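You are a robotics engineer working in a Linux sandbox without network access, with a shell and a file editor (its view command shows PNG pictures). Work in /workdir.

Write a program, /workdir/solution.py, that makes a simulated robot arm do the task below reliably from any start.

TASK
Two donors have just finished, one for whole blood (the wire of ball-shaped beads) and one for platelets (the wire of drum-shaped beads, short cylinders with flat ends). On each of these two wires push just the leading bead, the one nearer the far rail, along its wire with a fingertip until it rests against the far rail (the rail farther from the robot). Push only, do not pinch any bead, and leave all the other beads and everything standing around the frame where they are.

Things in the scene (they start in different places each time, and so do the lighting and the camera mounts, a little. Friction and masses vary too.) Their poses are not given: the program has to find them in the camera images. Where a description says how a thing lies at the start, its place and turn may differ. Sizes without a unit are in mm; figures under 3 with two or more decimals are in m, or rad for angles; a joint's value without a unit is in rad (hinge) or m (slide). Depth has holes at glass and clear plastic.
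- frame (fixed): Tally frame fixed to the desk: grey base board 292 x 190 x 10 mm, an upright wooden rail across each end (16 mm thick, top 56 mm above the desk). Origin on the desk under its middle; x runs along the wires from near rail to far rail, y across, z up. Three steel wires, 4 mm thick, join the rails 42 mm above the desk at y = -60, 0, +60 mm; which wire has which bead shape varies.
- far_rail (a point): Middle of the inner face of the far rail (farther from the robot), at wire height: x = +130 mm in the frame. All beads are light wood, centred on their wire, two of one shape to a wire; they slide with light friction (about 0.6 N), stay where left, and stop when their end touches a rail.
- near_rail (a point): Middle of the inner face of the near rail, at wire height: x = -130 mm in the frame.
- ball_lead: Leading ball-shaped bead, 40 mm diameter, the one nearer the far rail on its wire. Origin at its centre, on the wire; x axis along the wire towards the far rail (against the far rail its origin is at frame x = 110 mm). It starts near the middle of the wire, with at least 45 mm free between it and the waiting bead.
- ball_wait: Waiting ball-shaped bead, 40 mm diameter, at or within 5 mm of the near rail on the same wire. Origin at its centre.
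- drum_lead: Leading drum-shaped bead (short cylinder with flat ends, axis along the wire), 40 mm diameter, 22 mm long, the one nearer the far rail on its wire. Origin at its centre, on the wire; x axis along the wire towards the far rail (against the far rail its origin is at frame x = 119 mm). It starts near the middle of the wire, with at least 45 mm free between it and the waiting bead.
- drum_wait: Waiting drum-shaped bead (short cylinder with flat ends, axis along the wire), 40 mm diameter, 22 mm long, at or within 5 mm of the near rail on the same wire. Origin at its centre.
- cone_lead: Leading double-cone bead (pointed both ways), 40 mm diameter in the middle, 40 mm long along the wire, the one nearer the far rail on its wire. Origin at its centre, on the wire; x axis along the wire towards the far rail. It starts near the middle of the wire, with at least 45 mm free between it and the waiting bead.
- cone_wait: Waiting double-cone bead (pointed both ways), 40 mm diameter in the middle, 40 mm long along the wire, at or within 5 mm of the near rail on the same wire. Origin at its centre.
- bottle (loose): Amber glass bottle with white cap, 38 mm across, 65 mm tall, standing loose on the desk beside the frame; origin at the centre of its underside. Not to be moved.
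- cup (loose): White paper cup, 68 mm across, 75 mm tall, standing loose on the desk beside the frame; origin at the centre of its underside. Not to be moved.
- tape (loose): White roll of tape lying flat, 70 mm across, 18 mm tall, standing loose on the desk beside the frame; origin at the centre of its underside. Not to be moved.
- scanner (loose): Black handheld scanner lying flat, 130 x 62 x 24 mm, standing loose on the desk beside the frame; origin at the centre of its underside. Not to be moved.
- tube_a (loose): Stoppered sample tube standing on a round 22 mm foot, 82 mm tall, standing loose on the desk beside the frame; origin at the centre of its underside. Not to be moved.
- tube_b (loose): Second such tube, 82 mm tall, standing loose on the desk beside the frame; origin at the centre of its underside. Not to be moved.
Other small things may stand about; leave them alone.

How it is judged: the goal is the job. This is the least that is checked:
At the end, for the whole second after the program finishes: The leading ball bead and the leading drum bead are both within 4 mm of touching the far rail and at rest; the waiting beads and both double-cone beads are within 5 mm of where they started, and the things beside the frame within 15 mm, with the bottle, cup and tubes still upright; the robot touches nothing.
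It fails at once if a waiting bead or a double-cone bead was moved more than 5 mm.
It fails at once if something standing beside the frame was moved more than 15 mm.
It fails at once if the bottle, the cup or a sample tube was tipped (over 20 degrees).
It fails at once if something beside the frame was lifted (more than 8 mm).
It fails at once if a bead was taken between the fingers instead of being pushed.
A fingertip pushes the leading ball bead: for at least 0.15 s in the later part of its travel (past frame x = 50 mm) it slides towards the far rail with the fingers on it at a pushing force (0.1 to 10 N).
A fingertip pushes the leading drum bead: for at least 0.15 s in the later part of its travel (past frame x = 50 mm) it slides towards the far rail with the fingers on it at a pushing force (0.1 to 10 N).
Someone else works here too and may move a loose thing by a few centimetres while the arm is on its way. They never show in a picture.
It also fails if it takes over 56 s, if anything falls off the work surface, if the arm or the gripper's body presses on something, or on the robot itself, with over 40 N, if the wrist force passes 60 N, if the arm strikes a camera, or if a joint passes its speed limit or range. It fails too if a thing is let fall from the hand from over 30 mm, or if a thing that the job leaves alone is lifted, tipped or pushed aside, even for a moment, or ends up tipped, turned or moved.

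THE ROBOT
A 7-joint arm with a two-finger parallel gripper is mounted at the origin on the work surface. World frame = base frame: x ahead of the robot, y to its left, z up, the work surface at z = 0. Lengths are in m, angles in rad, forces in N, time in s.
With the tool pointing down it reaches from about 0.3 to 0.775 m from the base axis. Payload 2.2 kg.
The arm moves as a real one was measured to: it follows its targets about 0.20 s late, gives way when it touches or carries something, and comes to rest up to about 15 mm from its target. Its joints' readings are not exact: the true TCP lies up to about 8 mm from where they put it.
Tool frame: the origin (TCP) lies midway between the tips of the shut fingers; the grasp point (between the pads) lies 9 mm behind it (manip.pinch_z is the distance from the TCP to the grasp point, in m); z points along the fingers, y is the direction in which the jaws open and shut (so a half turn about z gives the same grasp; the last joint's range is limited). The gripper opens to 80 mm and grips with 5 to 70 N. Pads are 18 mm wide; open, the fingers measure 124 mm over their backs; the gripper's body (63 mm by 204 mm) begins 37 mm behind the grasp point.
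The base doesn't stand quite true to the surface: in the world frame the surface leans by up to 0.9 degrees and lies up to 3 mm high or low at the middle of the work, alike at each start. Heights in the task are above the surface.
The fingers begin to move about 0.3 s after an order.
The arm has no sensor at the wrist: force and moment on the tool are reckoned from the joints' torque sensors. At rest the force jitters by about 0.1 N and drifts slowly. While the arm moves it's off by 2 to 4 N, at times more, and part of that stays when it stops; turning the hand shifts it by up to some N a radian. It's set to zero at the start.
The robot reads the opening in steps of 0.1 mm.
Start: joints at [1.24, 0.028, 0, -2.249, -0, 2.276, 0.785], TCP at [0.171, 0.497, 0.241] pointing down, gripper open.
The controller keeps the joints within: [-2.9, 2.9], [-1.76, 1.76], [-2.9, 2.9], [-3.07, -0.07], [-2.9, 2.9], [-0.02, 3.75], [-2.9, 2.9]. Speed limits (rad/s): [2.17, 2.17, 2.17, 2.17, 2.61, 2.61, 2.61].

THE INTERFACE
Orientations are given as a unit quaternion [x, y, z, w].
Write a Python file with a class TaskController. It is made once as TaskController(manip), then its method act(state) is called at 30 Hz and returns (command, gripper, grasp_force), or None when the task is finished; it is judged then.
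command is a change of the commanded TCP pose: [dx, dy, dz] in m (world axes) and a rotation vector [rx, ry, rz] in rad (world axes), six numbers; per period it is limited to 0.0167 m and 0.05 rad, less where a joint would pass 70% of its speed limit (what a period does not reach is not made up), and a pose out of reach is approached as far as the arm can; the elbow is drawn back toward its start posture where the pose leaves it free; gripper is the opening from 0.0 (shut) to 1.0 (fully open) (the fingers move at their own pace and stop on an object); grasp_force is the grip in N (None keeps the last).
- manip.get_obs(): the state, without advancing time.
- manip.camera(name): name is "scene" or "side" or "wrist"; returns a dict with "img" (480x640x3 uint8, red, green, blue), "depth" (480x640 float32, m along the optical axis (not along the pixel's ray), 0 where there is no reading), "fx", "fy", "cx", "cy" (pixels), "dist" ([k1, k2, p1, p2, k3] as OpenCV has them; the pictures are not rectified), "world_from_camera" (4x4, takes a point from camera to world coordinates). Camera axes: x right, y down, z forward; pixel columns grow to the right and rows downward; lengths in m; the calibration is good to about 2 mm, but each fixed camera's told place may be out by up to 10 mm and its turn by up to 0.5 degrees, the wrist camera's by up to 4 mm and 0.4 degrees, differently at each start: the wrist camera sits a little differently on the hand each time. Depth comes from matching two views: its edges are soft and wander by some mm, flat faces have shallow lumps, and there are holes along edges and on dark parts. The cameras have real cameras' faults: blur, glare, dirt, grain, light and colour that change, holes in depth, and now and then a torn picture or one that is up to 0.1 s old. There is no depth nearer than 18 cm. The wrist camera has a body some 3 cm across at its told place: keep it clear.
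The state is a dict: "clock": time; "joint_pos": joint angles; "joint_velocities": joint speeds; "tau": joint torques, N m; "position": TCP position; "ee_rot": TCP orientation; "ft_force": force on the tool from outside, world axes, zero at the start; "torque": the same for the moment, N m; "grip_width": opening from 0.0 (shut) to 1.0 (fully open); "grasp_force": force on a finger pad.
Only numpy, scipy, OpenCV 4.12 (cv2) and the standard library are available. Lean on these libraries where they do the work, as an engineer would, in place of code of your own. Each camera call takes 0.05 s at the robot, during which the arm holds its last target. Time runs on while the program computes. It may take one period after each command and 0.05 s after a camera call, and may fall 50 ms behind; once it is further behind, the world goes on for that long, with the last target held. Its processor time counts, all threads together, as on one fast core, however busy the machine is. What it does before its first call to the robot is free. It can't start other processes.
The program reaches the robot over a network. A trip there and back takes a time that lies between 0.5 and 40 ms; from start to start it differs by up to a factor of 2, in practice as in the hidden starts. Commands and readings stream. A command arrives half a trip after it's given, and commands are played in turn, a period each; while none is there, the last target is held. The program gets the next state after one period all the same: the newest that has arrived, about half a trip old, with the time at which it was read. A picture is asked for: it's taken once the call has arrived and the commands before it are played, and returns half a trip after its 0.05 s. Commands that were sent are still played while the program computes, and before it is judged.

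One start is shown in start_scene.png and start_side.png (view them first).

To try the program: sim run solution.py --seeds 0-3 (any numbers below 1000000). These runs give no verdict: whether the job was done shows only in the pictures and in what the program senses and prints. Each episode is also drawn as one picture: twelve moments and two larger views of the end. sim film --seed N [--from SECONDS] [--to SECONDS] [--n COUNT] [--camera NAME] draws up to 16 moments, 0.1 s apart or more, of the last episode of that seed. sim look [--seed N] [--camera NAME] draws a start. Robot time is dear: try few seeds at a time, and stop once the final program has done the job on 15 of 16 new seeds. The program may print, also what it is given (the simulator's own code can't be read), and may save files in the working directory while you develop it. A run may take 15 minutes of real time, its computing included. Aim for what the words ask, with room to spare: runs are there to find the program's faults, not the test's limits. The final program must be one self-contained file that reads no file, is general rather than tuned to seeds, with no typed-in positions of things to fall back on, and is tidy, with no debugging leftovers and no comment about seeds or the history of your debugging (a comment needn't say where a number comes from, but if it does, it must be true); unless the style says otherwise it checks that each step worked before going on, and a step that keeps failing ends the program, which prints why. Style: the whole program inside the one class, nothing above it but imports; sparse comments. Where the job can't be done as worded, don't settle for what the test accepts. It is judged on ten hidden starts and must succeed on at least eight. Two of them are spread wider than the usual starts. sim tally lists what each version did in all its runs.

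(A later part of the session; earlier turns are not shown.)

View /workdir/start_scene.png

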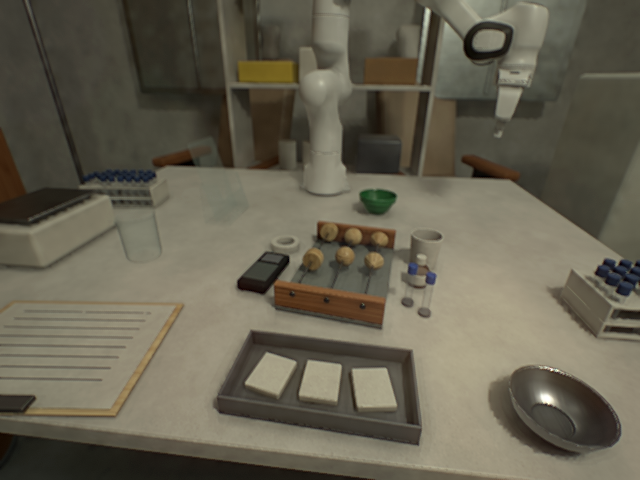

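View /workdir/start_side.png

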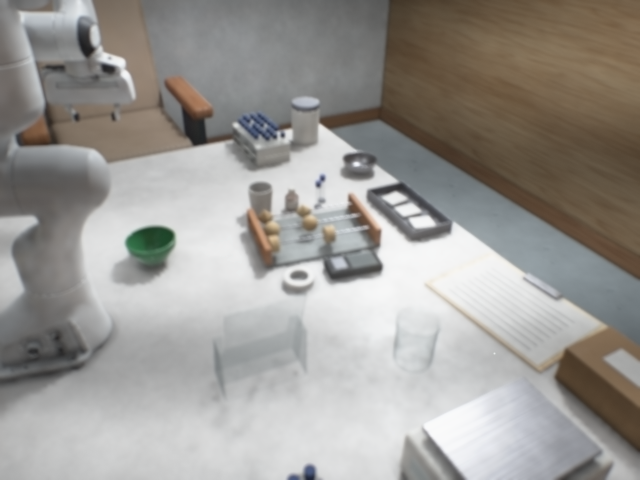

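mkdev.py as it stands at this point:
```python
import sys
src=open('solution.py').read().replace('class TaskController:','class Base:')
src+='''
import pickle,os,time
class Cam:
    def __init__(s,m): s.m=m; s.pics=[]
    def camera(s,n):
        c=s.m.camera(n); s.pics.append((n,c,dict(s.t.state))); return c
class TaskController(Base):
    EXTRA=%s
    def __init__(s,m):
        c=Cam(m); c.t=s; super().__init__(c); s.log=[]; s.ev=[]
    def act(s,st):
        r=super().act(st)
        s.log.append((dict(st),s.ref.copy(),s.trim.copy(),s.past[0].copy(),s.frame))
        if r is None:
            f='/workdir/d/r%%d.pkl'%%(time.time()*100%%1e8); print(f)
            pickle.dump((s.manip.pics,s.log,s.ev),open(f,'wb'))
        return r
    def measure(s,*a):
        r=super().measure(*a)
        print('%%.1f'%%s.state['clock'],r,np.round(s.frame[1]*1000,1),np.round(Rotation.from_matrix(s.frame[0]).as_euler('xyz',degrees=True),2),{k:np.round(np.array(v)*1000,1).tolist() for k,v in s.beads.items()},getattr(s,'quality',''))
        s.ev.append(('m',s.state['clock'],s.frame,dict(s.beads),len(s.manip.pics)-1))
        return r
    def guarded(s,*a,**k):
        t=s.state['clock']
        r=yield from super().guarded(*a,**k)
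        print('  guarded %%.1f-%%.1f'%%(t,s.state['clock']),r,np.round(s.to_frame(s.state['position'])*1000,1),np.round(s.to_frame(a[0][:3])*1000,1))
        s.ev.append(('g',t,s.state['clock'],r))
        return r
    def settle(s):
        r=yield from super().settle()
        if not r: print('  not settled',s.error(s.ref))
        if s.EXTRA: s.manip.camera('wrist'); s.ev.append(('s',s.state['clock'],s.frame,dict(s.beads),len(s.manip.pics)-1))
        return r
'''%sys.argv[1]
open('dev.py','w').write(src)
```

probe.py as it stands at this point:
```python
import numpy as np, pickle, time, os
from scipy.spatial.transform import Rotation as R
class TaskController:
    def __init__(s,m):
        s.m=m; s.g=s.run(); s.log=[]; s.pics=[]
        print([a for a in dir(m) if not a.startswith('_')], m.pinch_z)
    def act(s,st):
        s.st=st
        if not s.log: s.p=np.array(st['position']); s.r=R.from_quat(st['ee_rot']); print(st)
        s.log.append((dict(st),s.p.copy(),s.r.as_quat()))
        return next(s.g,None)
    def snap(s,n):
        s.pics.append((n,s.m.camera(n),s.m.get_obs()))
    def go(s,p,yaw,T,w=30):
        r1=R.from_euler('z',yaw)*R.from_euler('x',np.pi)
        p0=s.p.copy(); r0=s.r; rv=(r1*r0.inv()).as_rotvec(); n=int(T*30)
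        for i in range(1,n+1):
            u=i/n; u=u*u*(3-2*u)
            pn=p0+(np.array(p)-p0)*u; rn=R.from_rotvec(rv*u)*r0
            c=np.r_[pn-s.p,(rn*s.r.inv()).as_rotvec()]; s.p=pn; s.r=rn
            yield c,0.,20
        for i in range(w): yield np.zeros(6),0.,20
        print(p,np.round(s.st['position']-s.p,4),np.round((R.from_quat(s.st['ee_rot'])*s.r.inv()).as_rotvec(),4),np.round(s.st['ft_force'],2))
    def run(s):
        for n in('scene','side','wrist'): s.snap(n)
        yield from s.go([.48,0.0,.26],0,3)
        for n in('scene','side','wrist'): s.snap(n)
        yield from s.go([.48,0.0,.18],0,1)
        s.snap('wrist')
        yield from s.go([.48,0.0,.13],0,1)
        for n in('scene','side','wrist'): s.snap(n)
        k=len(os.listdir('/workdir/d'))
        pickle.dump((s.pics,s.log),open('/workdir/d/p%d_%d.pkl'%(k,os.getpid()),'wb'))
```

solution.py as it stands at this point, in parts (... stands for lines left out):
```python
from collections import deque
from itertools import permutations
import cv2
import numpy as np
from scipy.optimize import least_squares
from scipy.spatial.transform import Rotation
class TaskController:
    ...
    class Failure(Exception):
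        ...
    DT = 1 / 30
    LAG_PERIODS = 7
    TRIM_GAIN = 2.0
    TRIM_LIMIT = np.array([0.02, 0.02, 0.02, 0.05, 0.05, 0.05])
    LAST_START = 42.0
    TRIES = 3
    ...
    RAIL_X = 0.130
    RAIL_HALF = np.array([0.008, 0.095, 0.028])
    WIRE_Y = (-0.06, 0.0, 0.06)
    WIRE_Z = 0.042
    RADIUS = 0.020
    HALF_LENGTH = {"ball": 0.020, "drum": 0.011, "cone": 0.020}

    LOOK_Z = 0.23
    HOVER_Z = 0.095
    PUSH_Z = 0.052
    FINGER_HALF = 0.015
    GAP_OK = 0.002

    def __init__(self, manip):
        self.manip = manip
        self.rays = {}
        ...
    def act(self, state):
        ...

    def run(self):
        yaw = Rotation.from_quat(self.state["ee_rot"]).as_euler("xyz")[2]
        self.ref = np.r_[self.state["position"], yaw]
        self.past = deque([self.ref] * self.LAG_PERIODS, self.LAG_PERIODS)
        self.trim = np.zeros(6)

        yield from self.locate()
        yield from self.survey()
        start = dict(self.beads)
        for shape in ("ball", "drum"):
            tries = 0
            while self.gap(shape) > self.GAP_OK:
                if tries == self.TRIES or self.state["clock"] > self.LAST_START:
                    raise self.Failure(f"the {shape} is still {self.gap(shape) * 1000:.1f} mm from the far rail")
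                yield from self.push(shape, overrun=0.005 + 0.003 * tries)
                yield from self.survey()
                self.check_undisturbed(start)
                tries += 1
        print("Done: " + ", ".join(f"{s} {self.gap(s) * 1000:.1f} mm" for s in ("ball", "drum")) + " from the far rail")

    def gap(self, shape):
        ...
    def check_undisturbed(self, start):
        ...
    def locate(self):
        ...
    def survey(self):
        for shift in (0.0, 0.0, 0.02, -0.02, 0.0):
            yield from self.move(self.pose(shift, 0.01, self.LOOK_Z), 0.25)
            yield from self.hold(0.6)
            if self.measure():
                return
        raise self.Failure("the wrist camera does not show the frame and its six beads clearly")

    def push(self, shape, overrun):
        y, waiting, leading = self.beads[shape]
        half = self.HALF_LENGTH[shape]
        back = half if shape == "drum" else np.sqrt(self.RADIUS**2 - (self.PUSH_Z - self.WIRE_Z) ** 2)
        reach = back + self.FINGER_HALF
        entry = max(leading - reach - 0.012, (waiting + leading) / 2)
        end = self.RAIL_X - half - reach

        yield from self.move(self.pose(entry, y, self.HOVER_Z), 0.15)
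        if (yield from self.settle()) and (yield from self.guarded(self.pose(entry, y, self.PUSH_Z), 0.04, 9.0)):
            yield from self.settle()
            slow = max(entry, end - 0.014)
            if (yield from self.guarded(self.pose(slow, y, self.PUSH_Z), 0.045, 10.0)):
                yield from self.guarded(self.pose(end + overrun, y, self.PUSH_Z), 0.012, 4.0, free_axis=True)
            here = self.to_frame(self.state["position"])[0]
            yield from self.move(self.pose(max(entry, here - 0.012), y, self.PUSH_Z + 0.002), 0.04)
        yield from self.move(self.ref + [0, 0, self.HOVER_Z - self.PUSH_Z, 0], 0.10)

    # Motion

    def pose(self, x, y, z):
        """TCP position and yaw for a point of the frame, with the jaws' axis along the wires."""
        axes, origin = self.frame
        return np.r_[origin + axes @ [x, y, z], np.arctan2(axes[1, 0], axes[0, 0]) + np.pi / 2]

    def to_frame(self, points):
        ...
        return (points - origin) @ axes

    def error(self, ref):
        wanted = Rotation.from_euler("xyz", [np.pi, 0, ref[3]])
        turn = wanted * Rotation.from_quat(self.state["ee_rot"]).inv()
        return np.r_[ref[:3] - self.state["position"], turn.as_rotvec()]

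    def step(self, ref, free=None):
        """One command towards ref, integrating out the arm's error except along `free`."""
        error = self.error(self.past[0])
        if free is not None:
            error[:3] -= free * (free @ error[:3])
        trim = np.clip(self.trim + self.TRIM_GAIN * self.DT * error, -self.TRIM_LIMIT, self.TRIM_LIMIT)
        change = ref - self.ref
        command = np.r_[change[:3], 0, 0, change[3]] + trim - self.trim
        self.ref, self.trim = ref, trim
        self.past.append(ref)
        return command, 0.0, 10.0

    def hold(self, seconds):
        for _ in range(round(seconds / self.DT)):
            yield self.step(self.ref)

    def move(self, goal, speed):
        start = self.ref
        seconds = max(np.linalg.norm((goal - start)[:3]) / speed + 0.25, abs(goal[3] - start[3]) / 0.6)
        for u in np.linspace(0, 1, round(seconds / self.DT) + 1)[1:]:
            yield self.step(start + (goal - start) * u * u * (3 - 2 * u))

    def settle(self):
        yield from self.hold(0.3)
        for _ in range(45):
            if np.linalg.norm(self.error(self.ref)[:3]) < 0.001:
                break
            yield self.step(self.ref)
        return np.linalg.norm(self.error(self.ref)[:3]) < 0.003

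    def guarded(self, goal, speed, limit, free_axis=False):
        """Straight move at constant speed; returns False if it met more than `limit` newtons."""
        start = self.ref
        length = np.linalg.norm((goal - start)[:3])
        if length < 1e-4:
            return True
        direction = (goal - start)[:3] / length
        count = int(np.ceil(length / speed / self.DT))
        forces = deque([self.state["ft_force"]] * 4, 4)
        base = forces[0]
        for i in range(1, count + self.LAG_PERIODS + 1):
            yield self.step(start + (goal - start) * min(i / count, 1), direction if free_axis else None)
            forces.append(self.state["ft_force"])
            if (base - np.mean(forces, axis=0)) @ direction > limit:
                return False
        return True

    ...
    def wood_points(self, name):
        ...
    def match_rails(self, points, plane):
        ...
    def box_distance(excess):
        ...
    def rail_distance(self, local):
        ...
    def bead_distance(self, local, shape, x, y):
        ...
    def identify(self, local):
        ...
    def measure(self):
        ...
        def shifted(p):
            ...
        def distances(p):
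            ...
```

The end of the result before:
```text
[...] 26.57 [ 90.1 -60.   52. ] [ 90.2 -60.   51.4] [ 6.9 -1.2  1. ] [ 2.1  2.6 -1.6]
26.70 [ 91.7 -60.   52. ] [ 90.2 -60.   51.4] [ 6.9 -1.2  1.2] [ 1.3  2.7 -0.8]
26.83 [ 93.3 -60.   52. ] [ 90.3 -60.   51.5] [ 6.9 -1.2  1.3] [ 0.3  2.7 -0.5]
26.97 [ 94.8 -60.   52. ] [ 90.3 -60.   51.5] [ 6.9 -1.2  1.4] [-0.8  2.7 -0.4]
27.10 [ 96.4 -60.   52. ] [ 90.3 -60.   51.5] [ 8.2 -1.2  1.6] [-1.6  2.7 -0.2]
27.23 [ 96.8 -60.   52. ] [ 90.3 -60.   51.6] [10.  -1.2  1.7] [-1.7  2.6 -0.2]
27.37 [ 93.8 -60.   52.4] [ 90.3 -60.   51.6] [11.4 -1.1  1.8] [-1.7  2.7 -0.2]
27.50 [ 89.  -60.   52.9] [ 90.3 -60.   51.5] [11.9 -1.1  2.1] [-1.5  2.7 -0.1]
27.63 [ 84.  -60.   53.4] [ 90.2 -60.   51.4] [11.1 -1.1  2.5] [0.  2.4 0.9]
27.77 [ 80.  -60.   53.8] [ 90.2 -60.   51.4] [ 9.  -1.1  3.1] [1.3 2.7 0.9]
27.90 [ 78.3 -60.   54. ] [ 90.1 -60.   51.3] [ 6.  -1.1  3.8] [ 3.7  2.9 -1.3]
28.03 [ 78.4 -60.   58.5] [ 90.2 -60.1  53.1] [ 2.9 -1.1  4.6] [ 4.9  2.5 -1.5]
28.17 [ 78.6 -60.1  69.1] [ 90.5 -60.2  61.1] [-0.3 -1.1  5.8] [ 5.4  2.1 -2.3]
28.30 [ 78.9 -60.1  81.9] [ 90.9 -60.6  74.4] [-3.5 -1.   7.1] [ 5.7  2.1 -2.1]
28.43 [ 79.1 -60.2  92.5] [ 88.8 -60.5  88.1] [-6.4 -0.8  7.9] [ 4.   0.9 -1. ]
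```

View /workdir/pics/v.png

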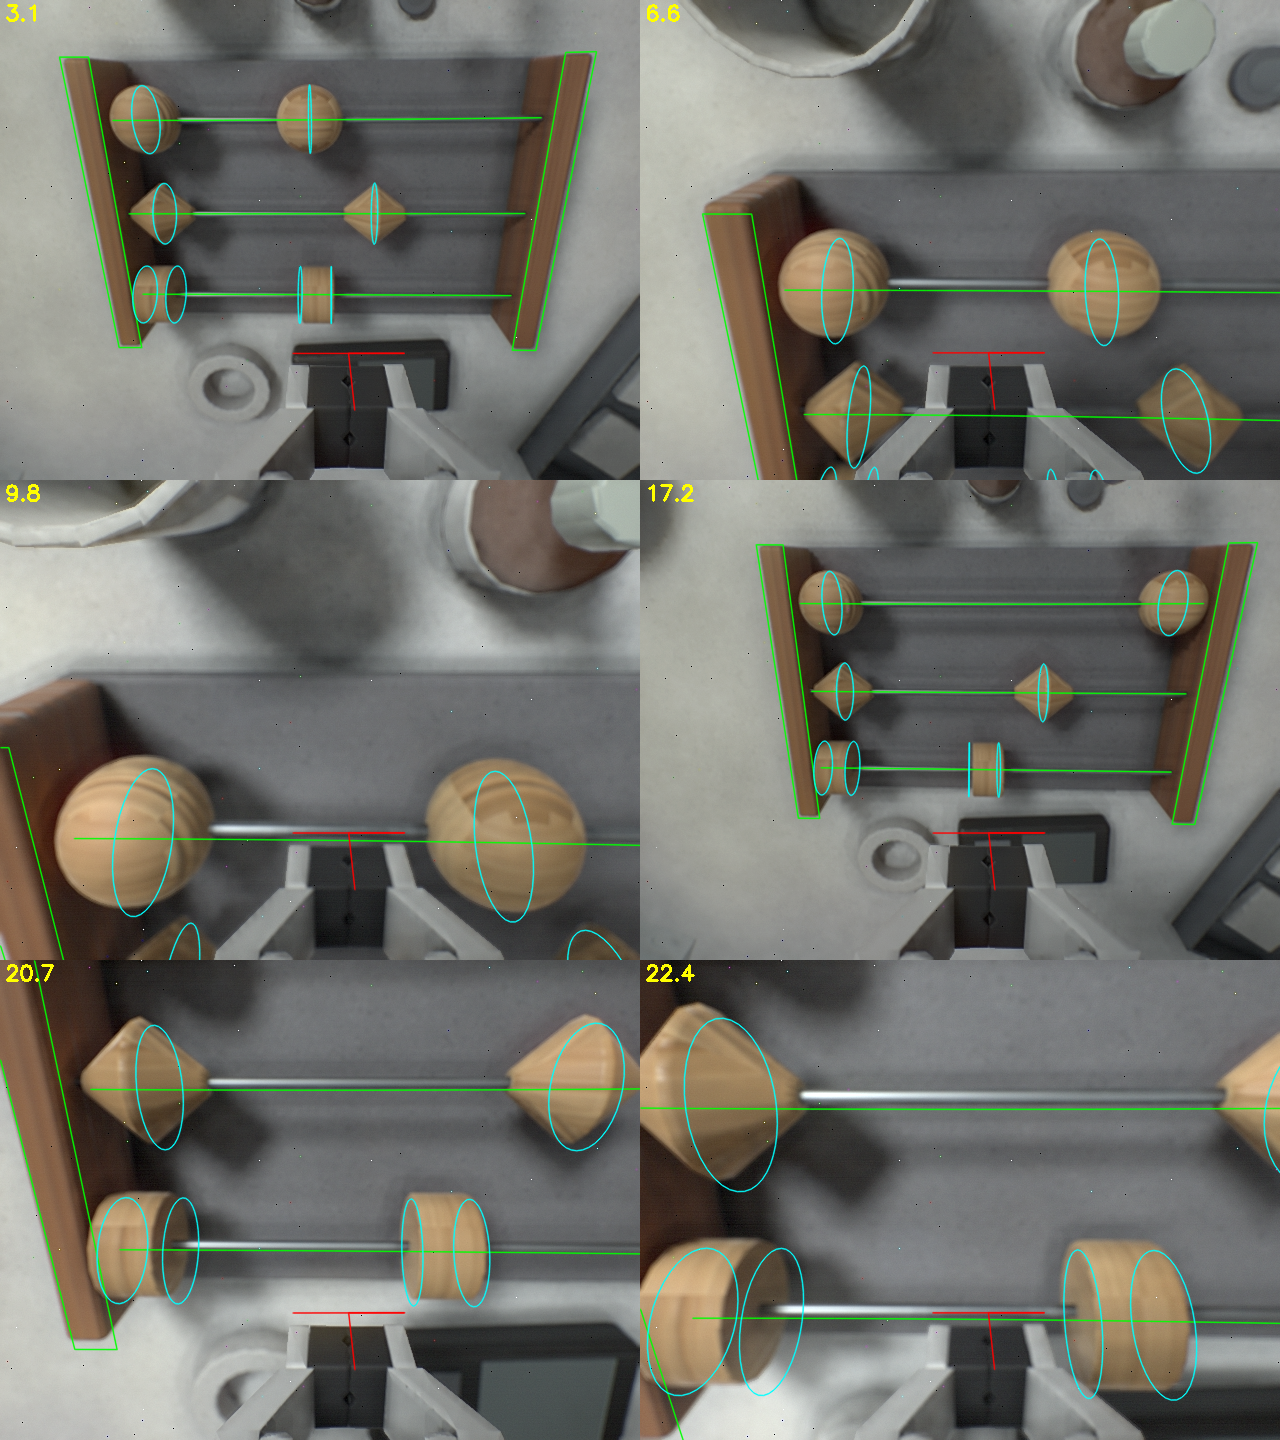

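```bash
cd /workdir; cat > fr.py <<'E'
import pickle,sys,cv2,numpy as np
from scipy.spatial.transform import Rotation as R
np.set_printoptions(precision=1,suppress=True,linewidth=170)
pics,log,ev=pickle.load(open(sys.argv[1],'rb'))
A=[0,0,0,.0825,-.0825,0,.088];D=[.333,0,.316,0,.384,0,0];AL=np.array([0,-1,1,1,-1,1,1])*np.pi/2
def jac(q,p):
    T=np.eye(4);J=[]
    for a,d,al,t in zip(A,D,AL,q):
        ca,sa,c,s=np.cos(al),np.sin(al),np.cos(t),np.sin(t)
        T=T@np.array([[c,-s,0,a],[s*ca,c*ca,-sa,-sa*d],[s*sa,c*sa,ca,ca*d],[0,0,0,1]])
        J.append(np.r_[np.cross(T[:3,2],p-T[:3,3]),T[:3,2]])
    return np.array(J).T,T
st=log[0][0]; J,T=jac(st['joint_pos'],st['position']); print((st['position']-T[:3,3])@T[:3,:3]*1000)
for i in range(7,len(log),5):
    st=log[i][0]; _,ref,trim,_,_=log[i-5]
    e=np.r_[ref[:3]+trim[:3]-st['position'],(R.from_rotvec(trim[3:])*R.from_euler('xyz',[np.pi,0,ref[3]])*R.from_quat(st['ee_rot']).inv()).as_rotvec()]
    J,_=jac(st['joint_pos'],st['position'])
    if 4<st['clock']<11 or 18<st['clock']: print('%.2f'%st['clock'],np.linalg.pinv(J)@e*1000,(st['joint_velocities']*1000).round())
n,c,st=[p for p in pics if p[0]=='wrist'][0]
im=c['img'][...,::-1].copy(); m=(c['depth']==0).astype('u1')
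big=cv2.resize(im[330:480,200:500],None,fx=4,fy=4,interpolation=cv2.INTER_CUBIC); mb=cv2.resize(m[330:480,200:500],None,fx=4,fy=4,interpolation=0)
big[cv2.morphologyEx(mb,cv2.MORPH_GRADIENT,np.ones((2,2)))>0]=(0,0,255); cv2.imwrite('pics/v.png',big)
E
python3 fr.py d/r22136432.pkl
```

View /workdir/pics/v.png

```text
[ -0.   -0.  219.2]
4.02 [  4.4 -21.3   1.9 -45.9   0.2  42.3   3.8] [ -56.   -0.  123. -237.   -1.  200.   -1.]
4.18 [  7.2 -18.    2.  -55.2   0.1  60.2  17.7] [ -27.    3.  135. -402.    0.  432.   33.]
4.35 [  7.6  -8.2   2.1 -49.7   2.8  65.8  23.3] [  -4.   62.  141. -409.   -2.  510.  106.]
4.52 [  6.2   0.4   2.3 -38.7   7.8  63.1  22.7] [  -0.  130.  133. -325.    2.  483.  121.]
4.68 [  4.3   4.4   2.1 -26.9  10.8  55.1  20. ] [ -12.  145.  113. -205.   28.  371.   85.]
4.85 [  2.6   2.1   1.  -17.3  10.9  43.2  17.5] [-35. 103.  81. -79.   8. 190.  54.]
5.02 [  1.9  -3.2  -0.4 -11.8   8.8  31.6  16.3] [-60.  17.  50.  -0.  -1.  38.  19.]
5.18 [ 3.8 -1.9 -0.6 -9.7  6.  28.8 18.2] [-58.   1.  47.   1.   0.   9.   8.]
5.35 [ 5.5 -1.  -1.5 -7.8  2.3 27.1 20.1] [-45.   1.  43.   1.  -0.   2.   8.]
5.52 [ 6.8 -0.1 -3.2 -5.9 -2.1 25.5 21.7] [-34.  -0.  41.   2.   1.  -0.  11.]
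5.68 [ 8.1  0.7 -5.3 -4.  -7.3 24.  23.5] [-30.  -2.  36.   0.   0.   2.   5.]
5.85 [  9.8   1.4  -7.6  -2.1 -13.1  22.4  25.9] [-29.   2.  31.   1.  -0.   2.   2.]
6.02 [ 11.8   2.2 -10.   -0.3 -19.4  20.9  28.7] [-26.   0.  26.  -0.  -0.   1.   4.]
6.18 [ 13.7   2.9 -12.3   1.6 -25.2  19.3  31.4] [-24.  -0.  21.  -1. -25.   1.  13.]
6.35 [ 14.2   3.5 -12.9   3.5 -27.   17.7  32.3] [-22.   1.  17.   1. -44.  -0.  28.]
6.52 [ 14.2   4.1 -13.    4.7 -27.1  16.2  32.3] [-22.   1.  18.   6. -42.  -2.  22.]
6.75 [ 13.8   4.7 -12.6   5.2 -26.1  14.6  31.9] [-15.   1.  13.   3. -16.  -1.   9.]
6.92 [ 13.4  16.4 -11.9   7.6 -24.8  24.5  30.9] [-24.  38.  24.   2.  -8.  25.   4.]
7.08 [ 13.6  22.8 -11.9  10.6 -23.5  28.4  30.1] [-28.  93.  30.   2.  -6.  89.   1.]
7.25 [ 14.2  24.8 -12.4  13.4 -22.   28.4  29.2] [-28. 121.  29.  15.  -2. 101.  -0.]
7.42 [ 14.7  24.6 -12.9  14.4 -20.4  27.7  28.2] [-27. 126.  29.  29.   1.  96.   1.]
7.58 [ 15.2  23.7 -13.3  14.2 -18.8  27.4  27.1] [-27. 121.  30.  32.  -1.  89.  -2.]
7.75 [ 15.4  23.1 -13.5  13.6 -17.2  27.4  25.9] [-27. 109.  28.  27.   0.  86.  -0.]
7.92 [ 15.8  20.  -13.8  12.4 -16.1  26.   25.1] [-21.  87.  24.  26.  -1.  52.   0.]
8.08 [ 16.5  11.3 -14.6   8.8 -16.4  22.   25.3] [-19.  19.  19.  16.  -2.   6.   1.]
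8.25 [ 16.7   9.8 -14.8   6.5 -16.5  22.3  25.4] [-17.   1.  15.   6.  -8.   1.   5.]
8.42 [ 16.9   7.9 -14.9   4.6 -16.7  22.4  25.6] [-13.   0.  14.  -2.  -9.  -0.   6.]
8.58 [ 17.    6.  -15.1   2.7 -16.9  22.5  25.7] [-14.  -2.  11.   1.  -5.  -1.   6.]
8.75 [ 17.1   4.1 -15.1   0.9 -17.   22.6  25.7] [-11.  -1.  11.  -0. -10.  -0.   6.]
8.92 [ 17.1   2.2 -15.2  -1.  -17.1  22.8  25.8] [-10.  -1.   9.  -2.  -9.   1.   8.]
9.08 [ 17.2   0.3 -15.3  -2.9 -17.1  23.   25.8] [-11.   1.   9.   1.  -8.  -1.   7.]
9.25 [ 17.2  -1.6 -15.3  -4.7 -17.2  23.1  25.8] [-9.  1.  9.  2. -7. -0.  6.]
9.42 [ 17.3  -3.5 -15.4  -6.6 -17.3  23.3  25.8] [-9. -0.  7.  1. -9. -1.  6.]
9.58 [ 17.3  -5.5 -15.4  -8.5 -17.3  23.5  25.9] [-9. -0.  5. -0. -7.  1.  5.]
9.75 [ 17.4  -7.4 -15.5 -10.4 -17.4  23.6  25.9] [-8. -1.  8. -1. -8.  1.  3.]
9.98 [ 17.5  -9.3 -15.5 -12.2 -17.4  23.7  25.9] [-4.  2.  4. -1. -4.  1.  4.]
10.15 [ 17.5   2.2 -15.6   8.  -17.6  11.6  26.5] [-6. -1. 10. 52. -3. -2.  8.]
10.32 [ 17.3  14.4 -15.9  21.7 -18.   -1.4  26.8] [-6. 19.  8. 97. -4.  0.  9.]
10.48 [ 17.1  23.1 -16.1  32.5 -18.1 -14.4  26.8] [ -6.  80.   7. 149.  -7. -83.   8.]
10.65 [ 16.9  28.  -15.6  38.8 -17.5 -18.5  26.7] [  -7.   95.    5.  195.   -4. -122.    7.]
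10.82 [ 16.6  31.4 -15.1  40.5 -17.  -18.7  26.4] [  -6.  107.    5.  209.   -4. -126.    7.]
10.98 [ 16.4  33.4 -14.5  40.2 -16.4 -17.7  26.1] [  -7.  106.    4.  201.   -3. -116.    8.]
18.17 [ -5.7  14.7  -7.1 -18.5 -19.4  49.9 -16.7] [-114.  211.  -23. -113.    0.  328. -135.]
18.33 [ -6.3  11.9  -6.8 -24.4 -15.4  55.  -18.8] [-130.  238.  -43. -174.   -2.  405. -171.]
18.50 [ -6.8  10.1  -5.  -24.5  -9.1  55.6 -20.4] [-140.  240.  -31. -172.    3.  409. -174.]
18.67 [ -8.1   9.1  -2.  -21.3  -1.5  52.8 -21.9] [-135.  219.   -6. -130.    1.  353. -154.]
18.83 [ -9.6   6.3   2.1 -17.6   6.1  47.2 -22.5] [-105.  171.   -0.  -77.   -1.  251. -113.]
19.00 [ -9.4  -0.9   6.6 -15.5  12.2  38.7 -21.1] [-49.  83.  -1. -20.  22. 104. -58.]
19.17 [ -8.3  -7.3   9.1 -16.2  15.   32.5 -19.5] [ -2.  -4.   4.   2.  30.  15. -17.]
19.33 [ -9.5  -8.5   9.3 -17.5  16.3  31.5 -20.9] [-14.  -0.  29.   0.  25.   8.  -5.]
19.50 [-10.   -9.9   8.9 -18.9  16.2  31.2 -21.6] [-23.   0.  25.   2.  16.   1.  -3.]
19.67 [ -9.8 -11.4   8.7 -20.4  15.8  31.  -21.4] [-23.   2.  20.  -0.   7.  -0.  -5.]
19.83 [ -9.4 -12.9   8.6 -21.8  15.3  30.7 -21. ] [-19.   2.  18.   0.   0.   2.  -0.]
20.00 [ -9.  -14.4   8.4 -23.2  14.7  30.5 -20.5] [-16.   3.  15.  -3.   1.  -0.  -0.]
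20.17 [ -8.6 -15.9   8.  -24.3  13.8  30.2 -19.8] [-12.  -1.  13.  -3.  -0.   0.   1.]
20.33 [ -8.1 -17.4   7.4 -25.3  12.7  30.  -19. ] [-10.  -1.  11.  -1.   1.   1.   1.]
20.50 [ -7.6 -18.9   6.8 -26.3  11.5  29.8 -18.1] [-11.   0.   9.  -1.   0.   0.   0.]
20.67 [ -6.9 -20.4   6.1 -27.3  10.   29.5 -17. ] [-5. -0.  7.  1. -0. -3. -0.]
20.90 [ -6.1 -21.9   5.3 -28.1   8.3  29.2 -15.7] [ -4.  -1.   5. -10.   3.  12.   1.]
21.07 [ -5.8  -7.9   5.1 -23.    7.5  36.9 -15.2] [ -7.  -1.   7. -45.   1.  55.   1.]
21.23 [ -5.5   4.4   4.8 -14.9   6.5  39.7 -14.4] [ -6.  48.   7. -23.  -3.  79.   2.]
21.40 [ -5.4  11.4   4.5  -8.9   5.4  39.9 -13.7] [ -6. 105.   7.  -0.  -1. 101.   1.]
21.57 [ -5.3  15.    4.4  -1.9   4.3  36.6 -12.9] [ -4. 120.   5.  -2.   0. 113.   1.]
21.73 [ -5.2  18.    4.2   6.2   3.3  31.7 -12.2] [ -6. 110.   4.  -0.   1. 108.  -1.]
21.90 [ -5.   21.3   4.   13.6   2.4  27.9 -11.6] [ -4. 107.   4.  30.  -1.  76.   1.]
22.07 [ -4.7  18.2   3.5  14.7   1.5  24.1 -10.8] [-3. 80.  3. 55.  2. 18. -1.]
22.23 [ -4.   12.8   2.9  11.7   0.4  21.1 -10. ] [-2. 31.  2. 45. -0. -0.  2.]
22.40 [-3.3 11.6  2.2  9.8 -0.5 19.5 -9.3] [-3.  8.  2. 21. -1. -0.  1.]
22.63 [-2.1 13.   1.5 12.6 -1.5 15.4 -7.7] [ 0. 17.  7. 39.  0.  1.  1.]
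22.80 [ 1.1 19.4 -0.2 25.  -3.4  1.5 -2.5] [  1.  59.  15. 108.   1.   3.   1.]
22.97 [  4.5  20.8  -2.7  30.9  -5.6 -12.1   3.4] [ -0.  79.  12. 135.   1. -57.   0.]
23.13 [  8.8  22.7  -5.4  35.4  -8.  -16.8  10.5] [  -0.   79.   14.  162.   -1. -113.    1.]
23.30 [ 13.5  24.   -8.5  37.5 -10.5 -17.9  18.9] [   1.   89.   17.  181.    0. -120.    0.]
23.47 [ 18.3  24.5 -11.7  38.2 -12.9 -17.6  27.8] [  14.   95.    0.  182.   -1. -111.   13.]
23.63 [ 21.5  24.5 -13.8  38.1 -15.1 -17.4  32.5] [ 20.  96.   0. 183.   1. -97.  45.]
23.80 [ 24.   24.  -15.5  37.7 -17.7 -17.2  34.9] [ 24.  97.  -0. 179.  -0. -90.  52.]
23.97 [ 25.4  23.4 -17.2  37.6 -20.2 -17.3  35.7] [ 30.  94.  -0. 174.  -0. -86.  46.]
24.13 [ 26.   22.9 -18.7  37.9 -22.1 -17.5  35.7] [ 25.  92.  -1. 174. -13. -82.  44.]
24.30 [ 25.9  22.8 -19.3  38.4 -22.8 -17.8  35.2] [ 22.  91.  -0. 175. -19. -85.  37.]
24.47 [ 25.7  22.7 -19.5  39.1 -22.9 -18.1  34.7] [ 17.  94.   1. 176. -16. -85.  30.]
24.63 [ 25.5  22.8 -19.5  40.  -22.7 -18.4  34.3] [ 16.  97.   1. 180. -12. -85.  26.]
24.80 [ 25.2  22.9 -19.5  40.9 -22.4 -18.8  33.9] [ 17.  97.   2. 184.  -8. -88.  23.]
24.97 [ 24.8  23.1 -19.4  41.9 -22.  -19.1  33.4] [ 16.  96.  -0. 189.  -5. -89.  20.]
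25.13 [ 24.3  23.4 -19.2  43.  -21.6 -19.4  32.9] [ 14. 102.  -0. 191.  -5. -90.  18.]
25.30 [ 23.8  23.8 -19.1  44.  -21.1 -19.8  32.4] [ 16. 103.  -0. 197.  -3. -92.  19.]
25.47 [ 22.7  17.1 -19.1  32.3 -20.8 -15.5  31.1] [  8.  51.  -2.  94.  -1. -34.   7.]
25.63 [ 22.2  13.  -19.3  25.5 -20.6 -12.9  30.6] [  4.  20.   0.  38.  -0. -23.   5.]
25.80 [ 22.3  13.9 -19.2  27.6 -20.6 -13.6  30.7] [  2.  24.  -2.  46.  -3. -26.   5.]
25.97 [ 22.2  14.  -19.1  28.3 -20.4 -13.8  30.6] [  2.  28.   0.  52.  -1. -24.   6.]
26.13 [ 22.1  13.7 -19.   28.5 -20.3 -13.9  30.5] [  4.  26.  -0.  52.  -1. -25.   7.]
26.30 [ 21.9  13.5 -18.9  28.6 -20.1 -14.   30.3] [  3.  28.   1.  53.   0. -24.   5.]
26.47 [ 21.8  13.2 -18.8  28.8 -19.9 -14.1  30.2] [  3.  28.  -2.  51.  -3. -23.   3.]
26.63 [ 21.8  14.8 -18.3  31.2 -19.6 -10.8  30.2] [ -1.   6.  -0.  28.  -2. -45.   2.]
26.80 [ 22.   17.4 -17.8  35.3 -19.3  -7.3  30.4] [  1.   8.   0.  23.  -3. -34.   0.]
26.97 [ 22.2  19.8 -17.4  38.9 -19.1  -3.3  30.7] [ -1.   6.   0.  15.  -1. -22.   2.]
27.13 [ 22.3  22.3 -16.9  42.7 -18.8   0.4  30.8] [ 0.  1. -2.  2. -0. -8.  1.]
27.30 [ 21.9  18.  -16.7  34.8 -18.5   8.3  30.2] [ 2. -0. -0. -2.  0. -1. -1.]
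27.47 [ 20.7   6.1 -16.7  13.7 -18.1  21.9  28.7] [-1. -1.  1.  0.  0. -1. -1.]
27.63 [ 19.1 -10.  -16.6 -14.6 -17.7  38.7  26.6] [ 3. -1.  0. -4.  0.  7. -0.]
27.80 [ 17.6 -23.4 -16.8 -36.4 -17.4  46.2  24.7] [  1. -23.   1. -59.   1. 101.   0.]
27.97 [ 16.8 -34.6 -17.1 -45.8 -17.3  38.   23.5] [  1. -38.   1. -55.  -0.  67.  -1.]
28.13 [ 15.6 -53.7 -17.1 -57.9 -17.6  23.2  22.1] [   1. -166.   -1.  -89.    1.    2.    1.]
28.30 [ 14.4 -59.3 -16.6 -58.3 -18.3   0.6  20.8] [   0. -245.   -5. -123.    1.  -64.    0.]
28.47 [ 12.9 -50.  -15.5 -51.1 -18.9  -5.1  19.1] [  -1. -215.   -4. -110.   -1. -129.   -1.]
28.63 [ 13.7 -44.8 -14.3 -50.7 -19.6  -2.   20.2] [   1. -172.   -2. -159.    1.  -80.   -1.]
28.80 [ 21.8 -81.9 -12.4 -81.6 -22.   -4.5  32. ] [  47. -376.    4. -304.    1. -132.   39.]
28.97 [  24.7 -111.8  -10.  -107.9  -26.1   -4.1   40.4] [ 114. -638.   37. -428.  -10. -246.  141.]
29.13 [  20.  -116.4   -6.8 -112.8  -29.3   -1.6   42.2] [ 129. -770.   55. -466.  -10. -308.  179.]
29.30 [ 12.5 -94.2  -3.6 -94.4 -30.4   2.1  39.3] [  92. -673.   45. -421.   -9. -234.  142.]
29.47 [  6.3 -50.   -2.4 -59.2 -30.3   7.9  33.9] [  24. -349.    1. -294.   -9.  -27.   47.]
29.63 [  4.2 -19.7  -2.2 -30.4 -30.1  13.6  31.4] [ -2. -30.  -1. -99.  -7.   0.  11.]
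29.80 [  3.8  -9.1  -2.6 -15.2 -29.7  18.   30.3] [ -1.   3.   2. -21.  -4.   2.   5.]
```

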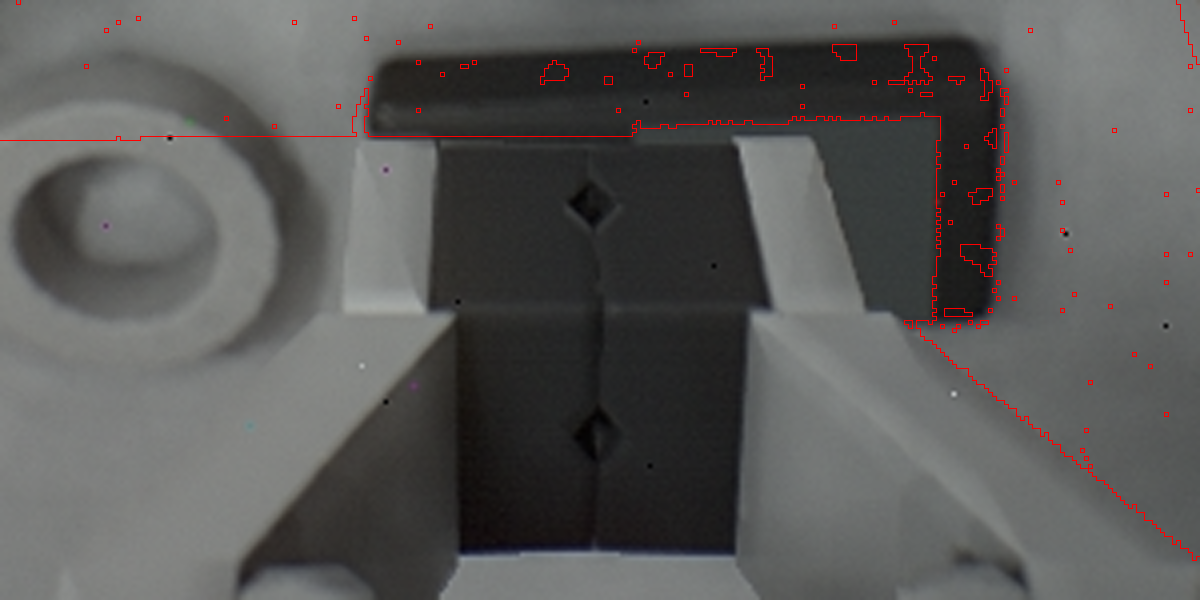

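```bash
cd /workdir; python3 - <<'E'
s=open('solution.py').read()
a=s.index('    def push(self'); b=s.index('    # Motion')
s=s[:a]+'''    def push(self, shape, overrun):
        y, waiting, leading = self.beads[shape]
        half = self.HALF_LENGTH[shape]
        back = half if shape == "drum" else np.sqrt(self.RADIUS**2 - (self.PUSH_Z - self.WIRE_Z) ** 2)
        reach = back + self.FINGER_HALF
        entry = max(leading - reach - 0.012, (waiting + leading) / 2)
        end = self.RAIL_X - half - reach

        yield from self.move(self.pose(entry, y, self.CLOSE_Z), 0.12)
        yield from self.hold(0.5)
        self.refine()
        yield from self.move(self.pose(entry, y, self.CLEAR_Z), 0.07)
        if (yield from self.guarded(self.pose(entry, y, self.PUSH_Z), 0.025, 7.0)):
            floor = self.trim[2] - 0.004
            if (yield from self.guarded(self.pose(max(entry, end - 0.012), y, self.PUSH_Z), 0.035, 9.0, floor)):
                yield from self.guarded(self.pose(end + overrun, y, self.PUSH_Z), 0.015, 4.0, floor, free_axis=True)
        here = self.to_frame(self.ref[:3])[0]
        yield from self.move(self.pose(max(entry, here - 0.025), y, self.CLEAR_Z + 0.02), 0.08)

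'''+s[b:]
a=s.index('    def step(self'); b=s.index('    def move(self')
s=s[:a]+'''    def step(self, ref, free=None, floor=-np.inf):
        """One command towards ref. The arm's error is integrated out, except along `free`.

        `floor` bounds the downward correction, so the finger cannot bear down on a bead.
        """
        error = self.error(self.past[0])
        if free is not None:
            error[:3] -= free * (free @ error[:3])
        trim = np.clip(self.trim + self.TRIM_GAIN * self.DT * error, -self.TRIM_LIMIT, self.TRIM_LIMIT)
        trim[2] = max(trim[2], floor)
        change = ref - self.ref
        command = np.r_[change[:3], 0, 0, change[3]] + trim - self.trim
        self.ref, self.trim = ref, trim
        self.past.append(ref)
        return command, 0.0, 10.0

    def hold(self, seconds):
        """No correction at rest: it would only wind up against the joints' stiction."""
        for _ in range(round(seconds / self.DT)):
            self.past.append(self.ref)
            yield np.zeros(6), 0.0, 10.0

'''+s[b:]
a=s.index('    def settle(self'); b=s.index('    def guarded(self')
s=s[:a]+s[b:]
s=s.replace("limit, free_axis=False)","limit, floor=-np.inf, free_axis=False)")
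s=s.replace("range(1, count + self.LAG_PERIODS + 1)","range(1, count + 1)").replace("min(i / count, 1), direction if free_axis else None)","i / count, direction if free_axis else None, floor)")
s=s.replace("    HOVER_Z = 0.095\n    PUSH_Z = 0.052","    CLOSE_Z = 0.15\n    CLEAR_Z = 0.08\n    PUSH_Z = 0.050").replace("0.005 + 0.003 * tries","0.010 + 0.003 * tries")
s=s.replace("        yield from self.locate()","        self.manip.camera('wrist')\n        yield from self.locate()")
s+='''
    def refine(self):
        """Shifts the frame to fit a close wrist picture."""
        local = self.to_frame(self.wood_points("wrist")[0])
        local = local[(np.abs(local[:, 0]) < 0.155) & (np.abs(local[:, 1]) < 0.105)]
        local = local[:: max(1, len(local) // 3000)]

        def distance(shift):
            parts = [self.rail_distance(local - shift)]
            parts += [self.bead_distance(local - shift, s, x, b[0]) for s, b in self.beads.items() for x in b[1:]]
            return np.min(parts, axis=0)

        fit = least_squares(distance, np.zeros(3), loss="cauchy", f_scale=0.001, max_nfev=15, ftol=1e-4)
        print("  refine", np.round(fit.x * 1000, 1), len(local), np.mean(np.abs(fit.fun) < 0.002))
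        axes, origin = self.frame
        self.frame = axes, origin + axes @ fit.x
'''
open('solution.py','w').write(s)
s=open('mkdev.py').read()
a=s.index("    def settle(s)"); b=s.index("'''%sys")
s=s[:a]+'''    def run(s):
        yield from super().run()
        if not s.EXTRA: return
        y=s.beads['ball'][0]
        yield from s.move(s.pose(-.03,y,s.CLOSE_Z),.12); yield from s.hold(.5); s.refine()
        yield from s.move(s.pose(-.03,y,.06),.07); yield from s.hold(.5)
        s.manip.camera('wrist'); s.ev.append(('s',s.state['clock'],s.frame,dict(s.beads),len(s.manip.pics)-1))
        yield from s.guarded(s.pose(-.03,y,.030),.012,4.)
        yield from s.hold(.4)
        print('  touch',np.round(s.to_frame(s.state['position'])*1000,1))
        s.manip.camera('wrist'); s.ev.append(('s',s.state['clock'],s.frame,dict(s.beads),len(s.manip.pics)-1))
        yield from s.move(s.pose(-.03,y,.1),.1)
'''+s[b:]
s=s.replace('''        s.ev.append(('g',''','''        E=np.array([(l[0]['position']-l[3][:3])@s.frame[0] for l in s.log if l[0]['clock']>=t] or [[0,0,0]])*1000
        F=np.array([l[0]['ft_force']@s.frame[0] for l in s.log if l[0]['clock']>=t] or [[0,0,0]]);F=F-F[0]
        print('      err',E.min(0).round(1),E.max(0).round(1),'F',F.min(0).round(1),F.max(0).round(1))
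        s.ev.append(('g',''')
open('mkdev.py','w').write(s)
E
python3 mkdev.py True; sim run dev.py --seeds 0-3
```

```text
seed 0: ran (35.56 s, 1.18 s of it while the program computed)
  peaks (forces smoothed over 0.04 s; joint_speed as a share of its limit): {'wrist_N': 8.07, 'joint_speed': 0.35}
  printed:
    4.2 True [ 555.6 -134.6    3.6] [ -0.07  -0.71 -20.95] {'cone': [-60.0, -106.5, 15.3], 'ball': [0.0, -108.7, 9.8], 'drum': [60.0, -118.2, -19.5]} [(1922, 0.99), (149, 0.89), (137, 0.93), (215, 1.0), (169, 1.0), (265, 1.0), (203, 1.0)]
      refine [-1.2  2.2  0.3] 3217 0.9875660553310538
      guarded 7.4-8.6 True [-35.5   0.2  54.8] [-35.6  -0.   50. ]
          err [-3.5 -1.9 -1.7] [0.1 0.2 2.2] F [ 0.  -0.4 -0.4] [1.5 1.5 1.9]
      guarded 8.6-11.5 True [57.5  0.2 49.8] [64.7  0.  50. ]
          err [-1.4 -0.6 -0.3] [0.5 0.7 1. ] F [-3.4 -3.3 -2. ] [0.1 0.2 1. ]
      guarded 11.5-12.8 False [75.1 -0.2 49.7] [86.7  0.  50. ]
          err [-6.2 -0.2 -0.4] [ 0.3  0.2 -0.2] F [-4.2  0.  -0.3] [1.4 1.1 2.2]
    15.2 True [ 556.1 -134.4    4. ] [ -0.08  -0.75 -21.07] {'cone': [-60.0, -106.7, 15.3], 'ball': [0.0, -109.0, 110.4], 'drum': [60.0, -118.7, -20.0]} [(1981, 0.99), (147, 0.86), (138, 0.91), (237, 1.0), (247, 1.0), (288, 1.0), (186, 0.99)]
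      refine [-0.4  2.9  0.6] 3021 0.9910625620655412
      guarded 18.5-19.7 True [-57.8  60.   55. ] [-58.  60.  50.]
          err [-3.9 -0.7 -1.6] [0.1 0.  2.1] F [-1.2  0.  -1.2] [0.5 2.2 0.4]
      guarded 19.7-23.7 True [74.1 59.  50.2] [81. 60. 50.]
          err [-1.6 -1.7 -0.4] [0.5 1.5 1.1] F [-2.7 -2.2 -2.6] [0.3 1.7 0.6]
      guarded 23.7-24.8 False [89.3 60.  50.2] [103.  60.  50.]
          err [-4.9 -1.   0. ] [0.6 0.  0.3] F [-4.6 -0.7 -1.1] [1.1 0.5 2.1]
    27.2 True [ 556.1 -134.2    4. ] [ -0.07  -0.76 -21.05] {'cone': [-60.0, -106.7, 14.9], 'ball': [0.0, -108.7, 110.4], 'drum': [60.0, -118.6, 119.2]} [(1798, 0.99), (149, 0.91), (134, 0.84), (215, 1.0), (267, 1.0), (250, 1.0), (365, 0.99)]
    Done: ball -0.4 mm, drum -0.2 mm from the far rail
      refine [-1.4  1.5  0.1] 3288 0.9808394160583942
      guarded 31.1-32.9 False [-29.7  -0.2  42.3] [-30.  -0.  30.]
          err [-1.2 -1.6 -0.3] [ 0.3 -0.2  1.3] F [-3.1 -1.1 -0.1] [0.5 0.4 5.1]
      touch [-29.7  -0.2  42.3]
    /workdir/d/r22153587.pkl
seed 1: ran (35.32 s, 1.03 s of it while the program computed)
  peaks (forces smoothed over 0.04 s; joint_speed as a share of its limit): {'wrist_N': 8.24, 'joint_speed': 0.44}
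  printed:
    3.2 True [551.4 128.4   4.8] [-0.24 -1.11 21.89] {'drum': [-60.0, -117.0, -3.2], 'cone': [0.0, -105.5, 32.6], 'ball': [60.0, -108.7, -8.7]} [(1978, 0.99), (200, 0.99), (132, 1.0), (177, 0.9), (160, 0.88), (286, 1.0), (254, 1.0)]
      refine [0.2 3.3 1.3] 3356 0.9716924910607867
      guarded 6.5-7.7 True [-54.   59.7  55.1] [-54.1  60.   50. ]
          err [-5.6 -0.9 -1.2] [ 0.5 -0.3  1.4] F [ 0.  -1.2  0. ] [2.4 0.5 1.8]
      guarded 7.7-11.1 True [57.5 60.5 49.8] [64.7 60.  50. ]
          err [-1.4 -0.6 -0.4] [0.4 0.6 1.2] F [-2.7 -1.4 -1.5] [0.6 0.5 1.2]
      guarded 11.1-12.4 False [78.8 59.9 49.6] [86.7 60.  50. ]
          err [-3.4 -0.1 -0.5] [ 0.2  0.5 -0.2] F [-4.4 -2.1 -0.9] [0. 0. 1.]
    14.8 True [551.9 128.6   5.1] [-0.19 -1.14 21.78] {'drum': [-60.0, -117.0, -7.5], 'cone': [0.0, -106.3, 32.0], 'ball': [60.0, -108.9, 110.2]} [(1959, 0.99), (181, 0.99), (135, 1.0), (178, 0.87), (172, 0.87), (291, 1.0), (326, 1.0)]
      refine [-3.3  1.1 -0.2] 3396 0.9517078916372202
      guarded 18.3-19.5 True [-46.2 -59.7  55.3] [-45.5 -60.   50. ]
          err [-2.2  0.2 -1.5] [-0.8  0.7  1.9] F [-1.1 -1.4 -0.6] [0.4 0.6 0.5]
      guarded 19.5-23.1 True [ 73.8 -59.6  49.7] [ 81. -60.  50.]
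          err [-1.8 -1.5 -0.4] [0.1 1.3 1.2] F [-2.9 -0.9 -2.4] [0.  4.2 0.3]
      guarded 23.1-24.5 False [ 93.2 -60.1  49.7] [103. -60.  50.]
          err [-5.3 -0.1 -0.5] [ 0.2  0.4 -0.2] F [-4.3 -1.8 -1.6] [1.  0.  0.2]
    26.9 True [552.  128.7   5.2] [-0.25 -1.13 21.82] {'drum': [-60.0, -117.0, 118.6], 'cone': [0.0, -105.9, 32.0], 'ball': [60.0, -108.6, 110.1]} [(1854, 1.0), (177, 1.0), (246, 0.99), (178, 0.87), (168, 0.9), (292, 1.0), (333, 1.0)]
    Done: ball -0.1 mm, drum 0.4 mm from the far rail
      refine [-0.4  2.8  0.5] 3088 0.9753886010362695
      guarded 30.9-32.7 False [-29.8  59.9  43.2] [-30.  60.  30.]
          err [-1.  -0.1 -0.4] [0.2 0.1 1.2] F [-4.5 -0.9 -0. ] [0.  0.3 5.4]
      touch [-29.8  59.9  43.2]
    /workdir/d/r22153563.pkl
seed 2: ran (34.31 s, 1.18 s of it while the program computed)
  peaks (forces smoothed over 0.04 s; joint_speed as a share of its limit): {'wrist_N': 7.35, 'joint_speed': 0.32}
  printed:
    4.0 True [586.7 -54.    1.9] [  0.36  -1.28 -17.68] {'drum': [-60.0, -117.6, -3.7], 'ball': [0.0, -108.7, 17.1], 'cone': [60.0, -108.3, 22.2]} [(2055, 0.98), (188, 1.0), (142, 1.0), (239, 1.0), (223, 1.0), (220, 0.9), (211, 0.91)]
      refine [-2.3  1.   0.6] 3145 0.9694753577106519
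      guarded 7.0-8.3 True [-28.1   0.1  54.8] [-28.2   0.   50. ]
          err [-3.2 -1.7 -1.6] [0.  0.2 2.3] F [-1.9 -0.6 -0.8] [0.  0.3 0.6]
      guarded 8.3-10.9 True [57.5  0.3 49.9] [64.7  0.  50. ]
          err [-1.4 -0.5 -0.4] [0.5 0.3 1. ] F [-1.  -2.3 -2.4] [1.  0.1 0.2]
      guarded 10.9-12.1 False [74.1 -0.  49.7] [86.7 -0.  50. ]
          err [-5.6 -0.  -0.5] [ 0.3  0.3 -0.1] F [-4.2 -0.5  0. ] [0.5 0.7 3.1]
    14.5 True [587.2 -54.    2.1] [  0.31  -1.33 -17.64] {'drum': [-60.0, -118.0, -3.6], 'ball': [0.0, -108.8, 109.8], 'cone': [60.0, -108.2, 21.9]} [(1868, 0.99), (164, 0.99), (127, 0.99), (210, 1.0), (245, 0.99), (190, 0.84), (199, 0.9)]
      refine [-3.9  0.7  0.6] 3499 0.9959988568162332
      guarded 17.8-19.0 True [-41.8 -60.   55.1] [-41.6 -60.   50. ]
          err [-2.5 -0.9 -1.6] [-0.2  0.   2.1] F [-0.7 -0.4 -0.2] [0.6 1.7 1.8]
      guarded 19.0-22.6 True [ 73.9 -59.7  49.9] [ 81. -60.  50.]
          err [-1.4 -0.5 -0.5] [0.4 0.3 1.1] F [-2.  -3.4 -3. ] [1.  0.2 0. ]
      guarded 22.6-23.4 False [ 88.9 -60.1  49.8] [103. -60.  50.]
          err [-2.6 -0.  -0.4] [ 0.4  0.3 -0.1] F [-4.6 -0.7 -0.3] [0.  0.5 3.6]
    25.9 True [587.  -53.9   2.1] [  0.37  -1.31 -17.79] {'drum': [-60.0, -117.3, 118.9], 'ball': [0.0, -108.5, 110.0], 'cone': [60.0, -108.3, 21.9]} [(1935, 0.99), (185, 0.99), (246, 1.0), (233, 1.0), (276, 1.0), (214, 0.95), (211, 0.84)]
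    Done: ball 0.0 mm, drum 0.1 mm from the far rail
      refine [-2.5  1.   0.4] 3088 0.9705310880829016
      guarded 29.8-31.7 False [-29.8  -0.1  44.8] [-30.  -0.  30.]
          err [-1.3 -0.4 -0.1] [ 0.3 -0.   4.1] F [-1.4 -0.2 -0.1] [1.  0.5 4.3]
      touch [-29.8  -0.1  44.7]
    /workdir/d/r22153461.pkl
seed 3: ran (35.44 s, 1.05 s of it while the program computed)
  peaks (forces smoothed over 0.04 s; joint_speed as a share of its limit): {'wrist_N': 7.55, 'joint_speed': 0.37}
  printed:
    3.5 True [562.5  37.8   5.4] [ 0.06 -1.05  4.96] {'ball': [-60.0, -106.7, 15.9], 'drum': [0.0, -114.3, -21.3], 'cone': [60.0, -104.7, -2.8]} [(1962, 1.0), (196, 1.0), (175, 1.0), (222, 1.0), (150, 1.0), (198, 0.91), (190, 0.91)]
      refine [-2.6  0.5 -0.3] 3038 0.9986833443054641
      guarded 6.8-8.0 True [-29.7 -59.6  55. ] [-29.5 -60.   50. ]
          err [-2.2 -0.3 -1.6] [-0.3  0.5  1.9] F [-1.  -1.7 -1.2] [0.3 0.1 0.2]
      guarded 8.0-10.7 True [ 57.5 -59.9  49.9] [ 64.7 -60.   50. ]
          err [-1.3 -0.6 -0.4] [0.4 0.4 1.1] F [-3.2 -1.2 -2.5] [0.  1.5 0. ]
      guarded 10.7-12.0 False [ 76.5 -60.3  49.7] [ 86.7 -60.   50. ]
          err [-4.7 -0.3 -0.4] [ 0.3  0.1 -0.1] F [-4.3 -0.2 -0.1] [0.4 0.5 1.5]
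    14.5 True [562.6  37.5   5.6] [ 0.05 -1.07  4.83] {'ball': [-60.0, -106.2, 110.8], 'drum': [0.0, -114.1, -21.9], 'cone': [60.0, -104.5, -2.5]} [(2026, 1.0), (199, 1.0), (242, 1.0), (213, 1.0), (165, 1.0), (220, 0.88), (210, 0.89)]
      refine [-1.5  2.1  0.4] 3214 0.9604853764779091
      guarded 17.7-18.9 True [-59.8  -0.8  54.9] [-59.9   0.   50. ]
          err [-3.7 -0.9 -1.8] [ 0.1 -0.8  2. ] F [-0.1 -2.7 -0.6] [1.6 0.4 0.8]
      guarded 18.9-23.0 True [73.9 -0.2 49.9] [81.  0. 50.]
          err [-1.4 -1.7 -0.4] [ 0.5 -0.1  1.1] F [-4.9 -1.6 -1.3] [0.  0.9 1.1]
      guarded 23.0-24.1 False [90.6 -0.3 49.9] [103.  -0.  50.]
          err [-4.6 -0.3 -0.3] [ 0.4 -0.2 -0.1] F [-4.2 -0.5 -1.1] [1.  0.8 1.7]
    26.5 True [562.6  37.4   5.6] [ 0.05 -1.04  4.8 ] {'ball': [-60.0, -106.3, 110.7], 'drum': [0.0, -114.2, 119.1], 'cone': [60.0, -104.7, -2.8]} [(1906, 1.0), (197, 1.0), (235, 0.99), (205, 1.0), (286, 0.99), (214, 0.89), (208, 0.88)]
    Done: ball -0.7 mm, drum -0.1 mm from the far rail
      refine [-2.8  1.  -0.5] 3013 0.9990043146365748
      guarded 30.6-32.8 False [-29.8 -59.9  41.9] [-30. -60.  30.]
          err [-2.   0.1 -0.4] [0.3 0.3 4.8] F [-2.9 -0.3 -0.7] [0.5 0.6 4.4]
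      touch [-29.7 -59.9  41.9]
    /workdir/d/r22153521.pkl
seed 0 drawn, picture: /workdir/pics/film_6_0.png
seed 1 drawn, picture: /workdir/pics/film_6_1.png
seed 2 drawn, picture: /workdir/pics/film_6_2.png
seed 3 drawn, picture: /workdir/pics/film_6_3.png
4 run
```

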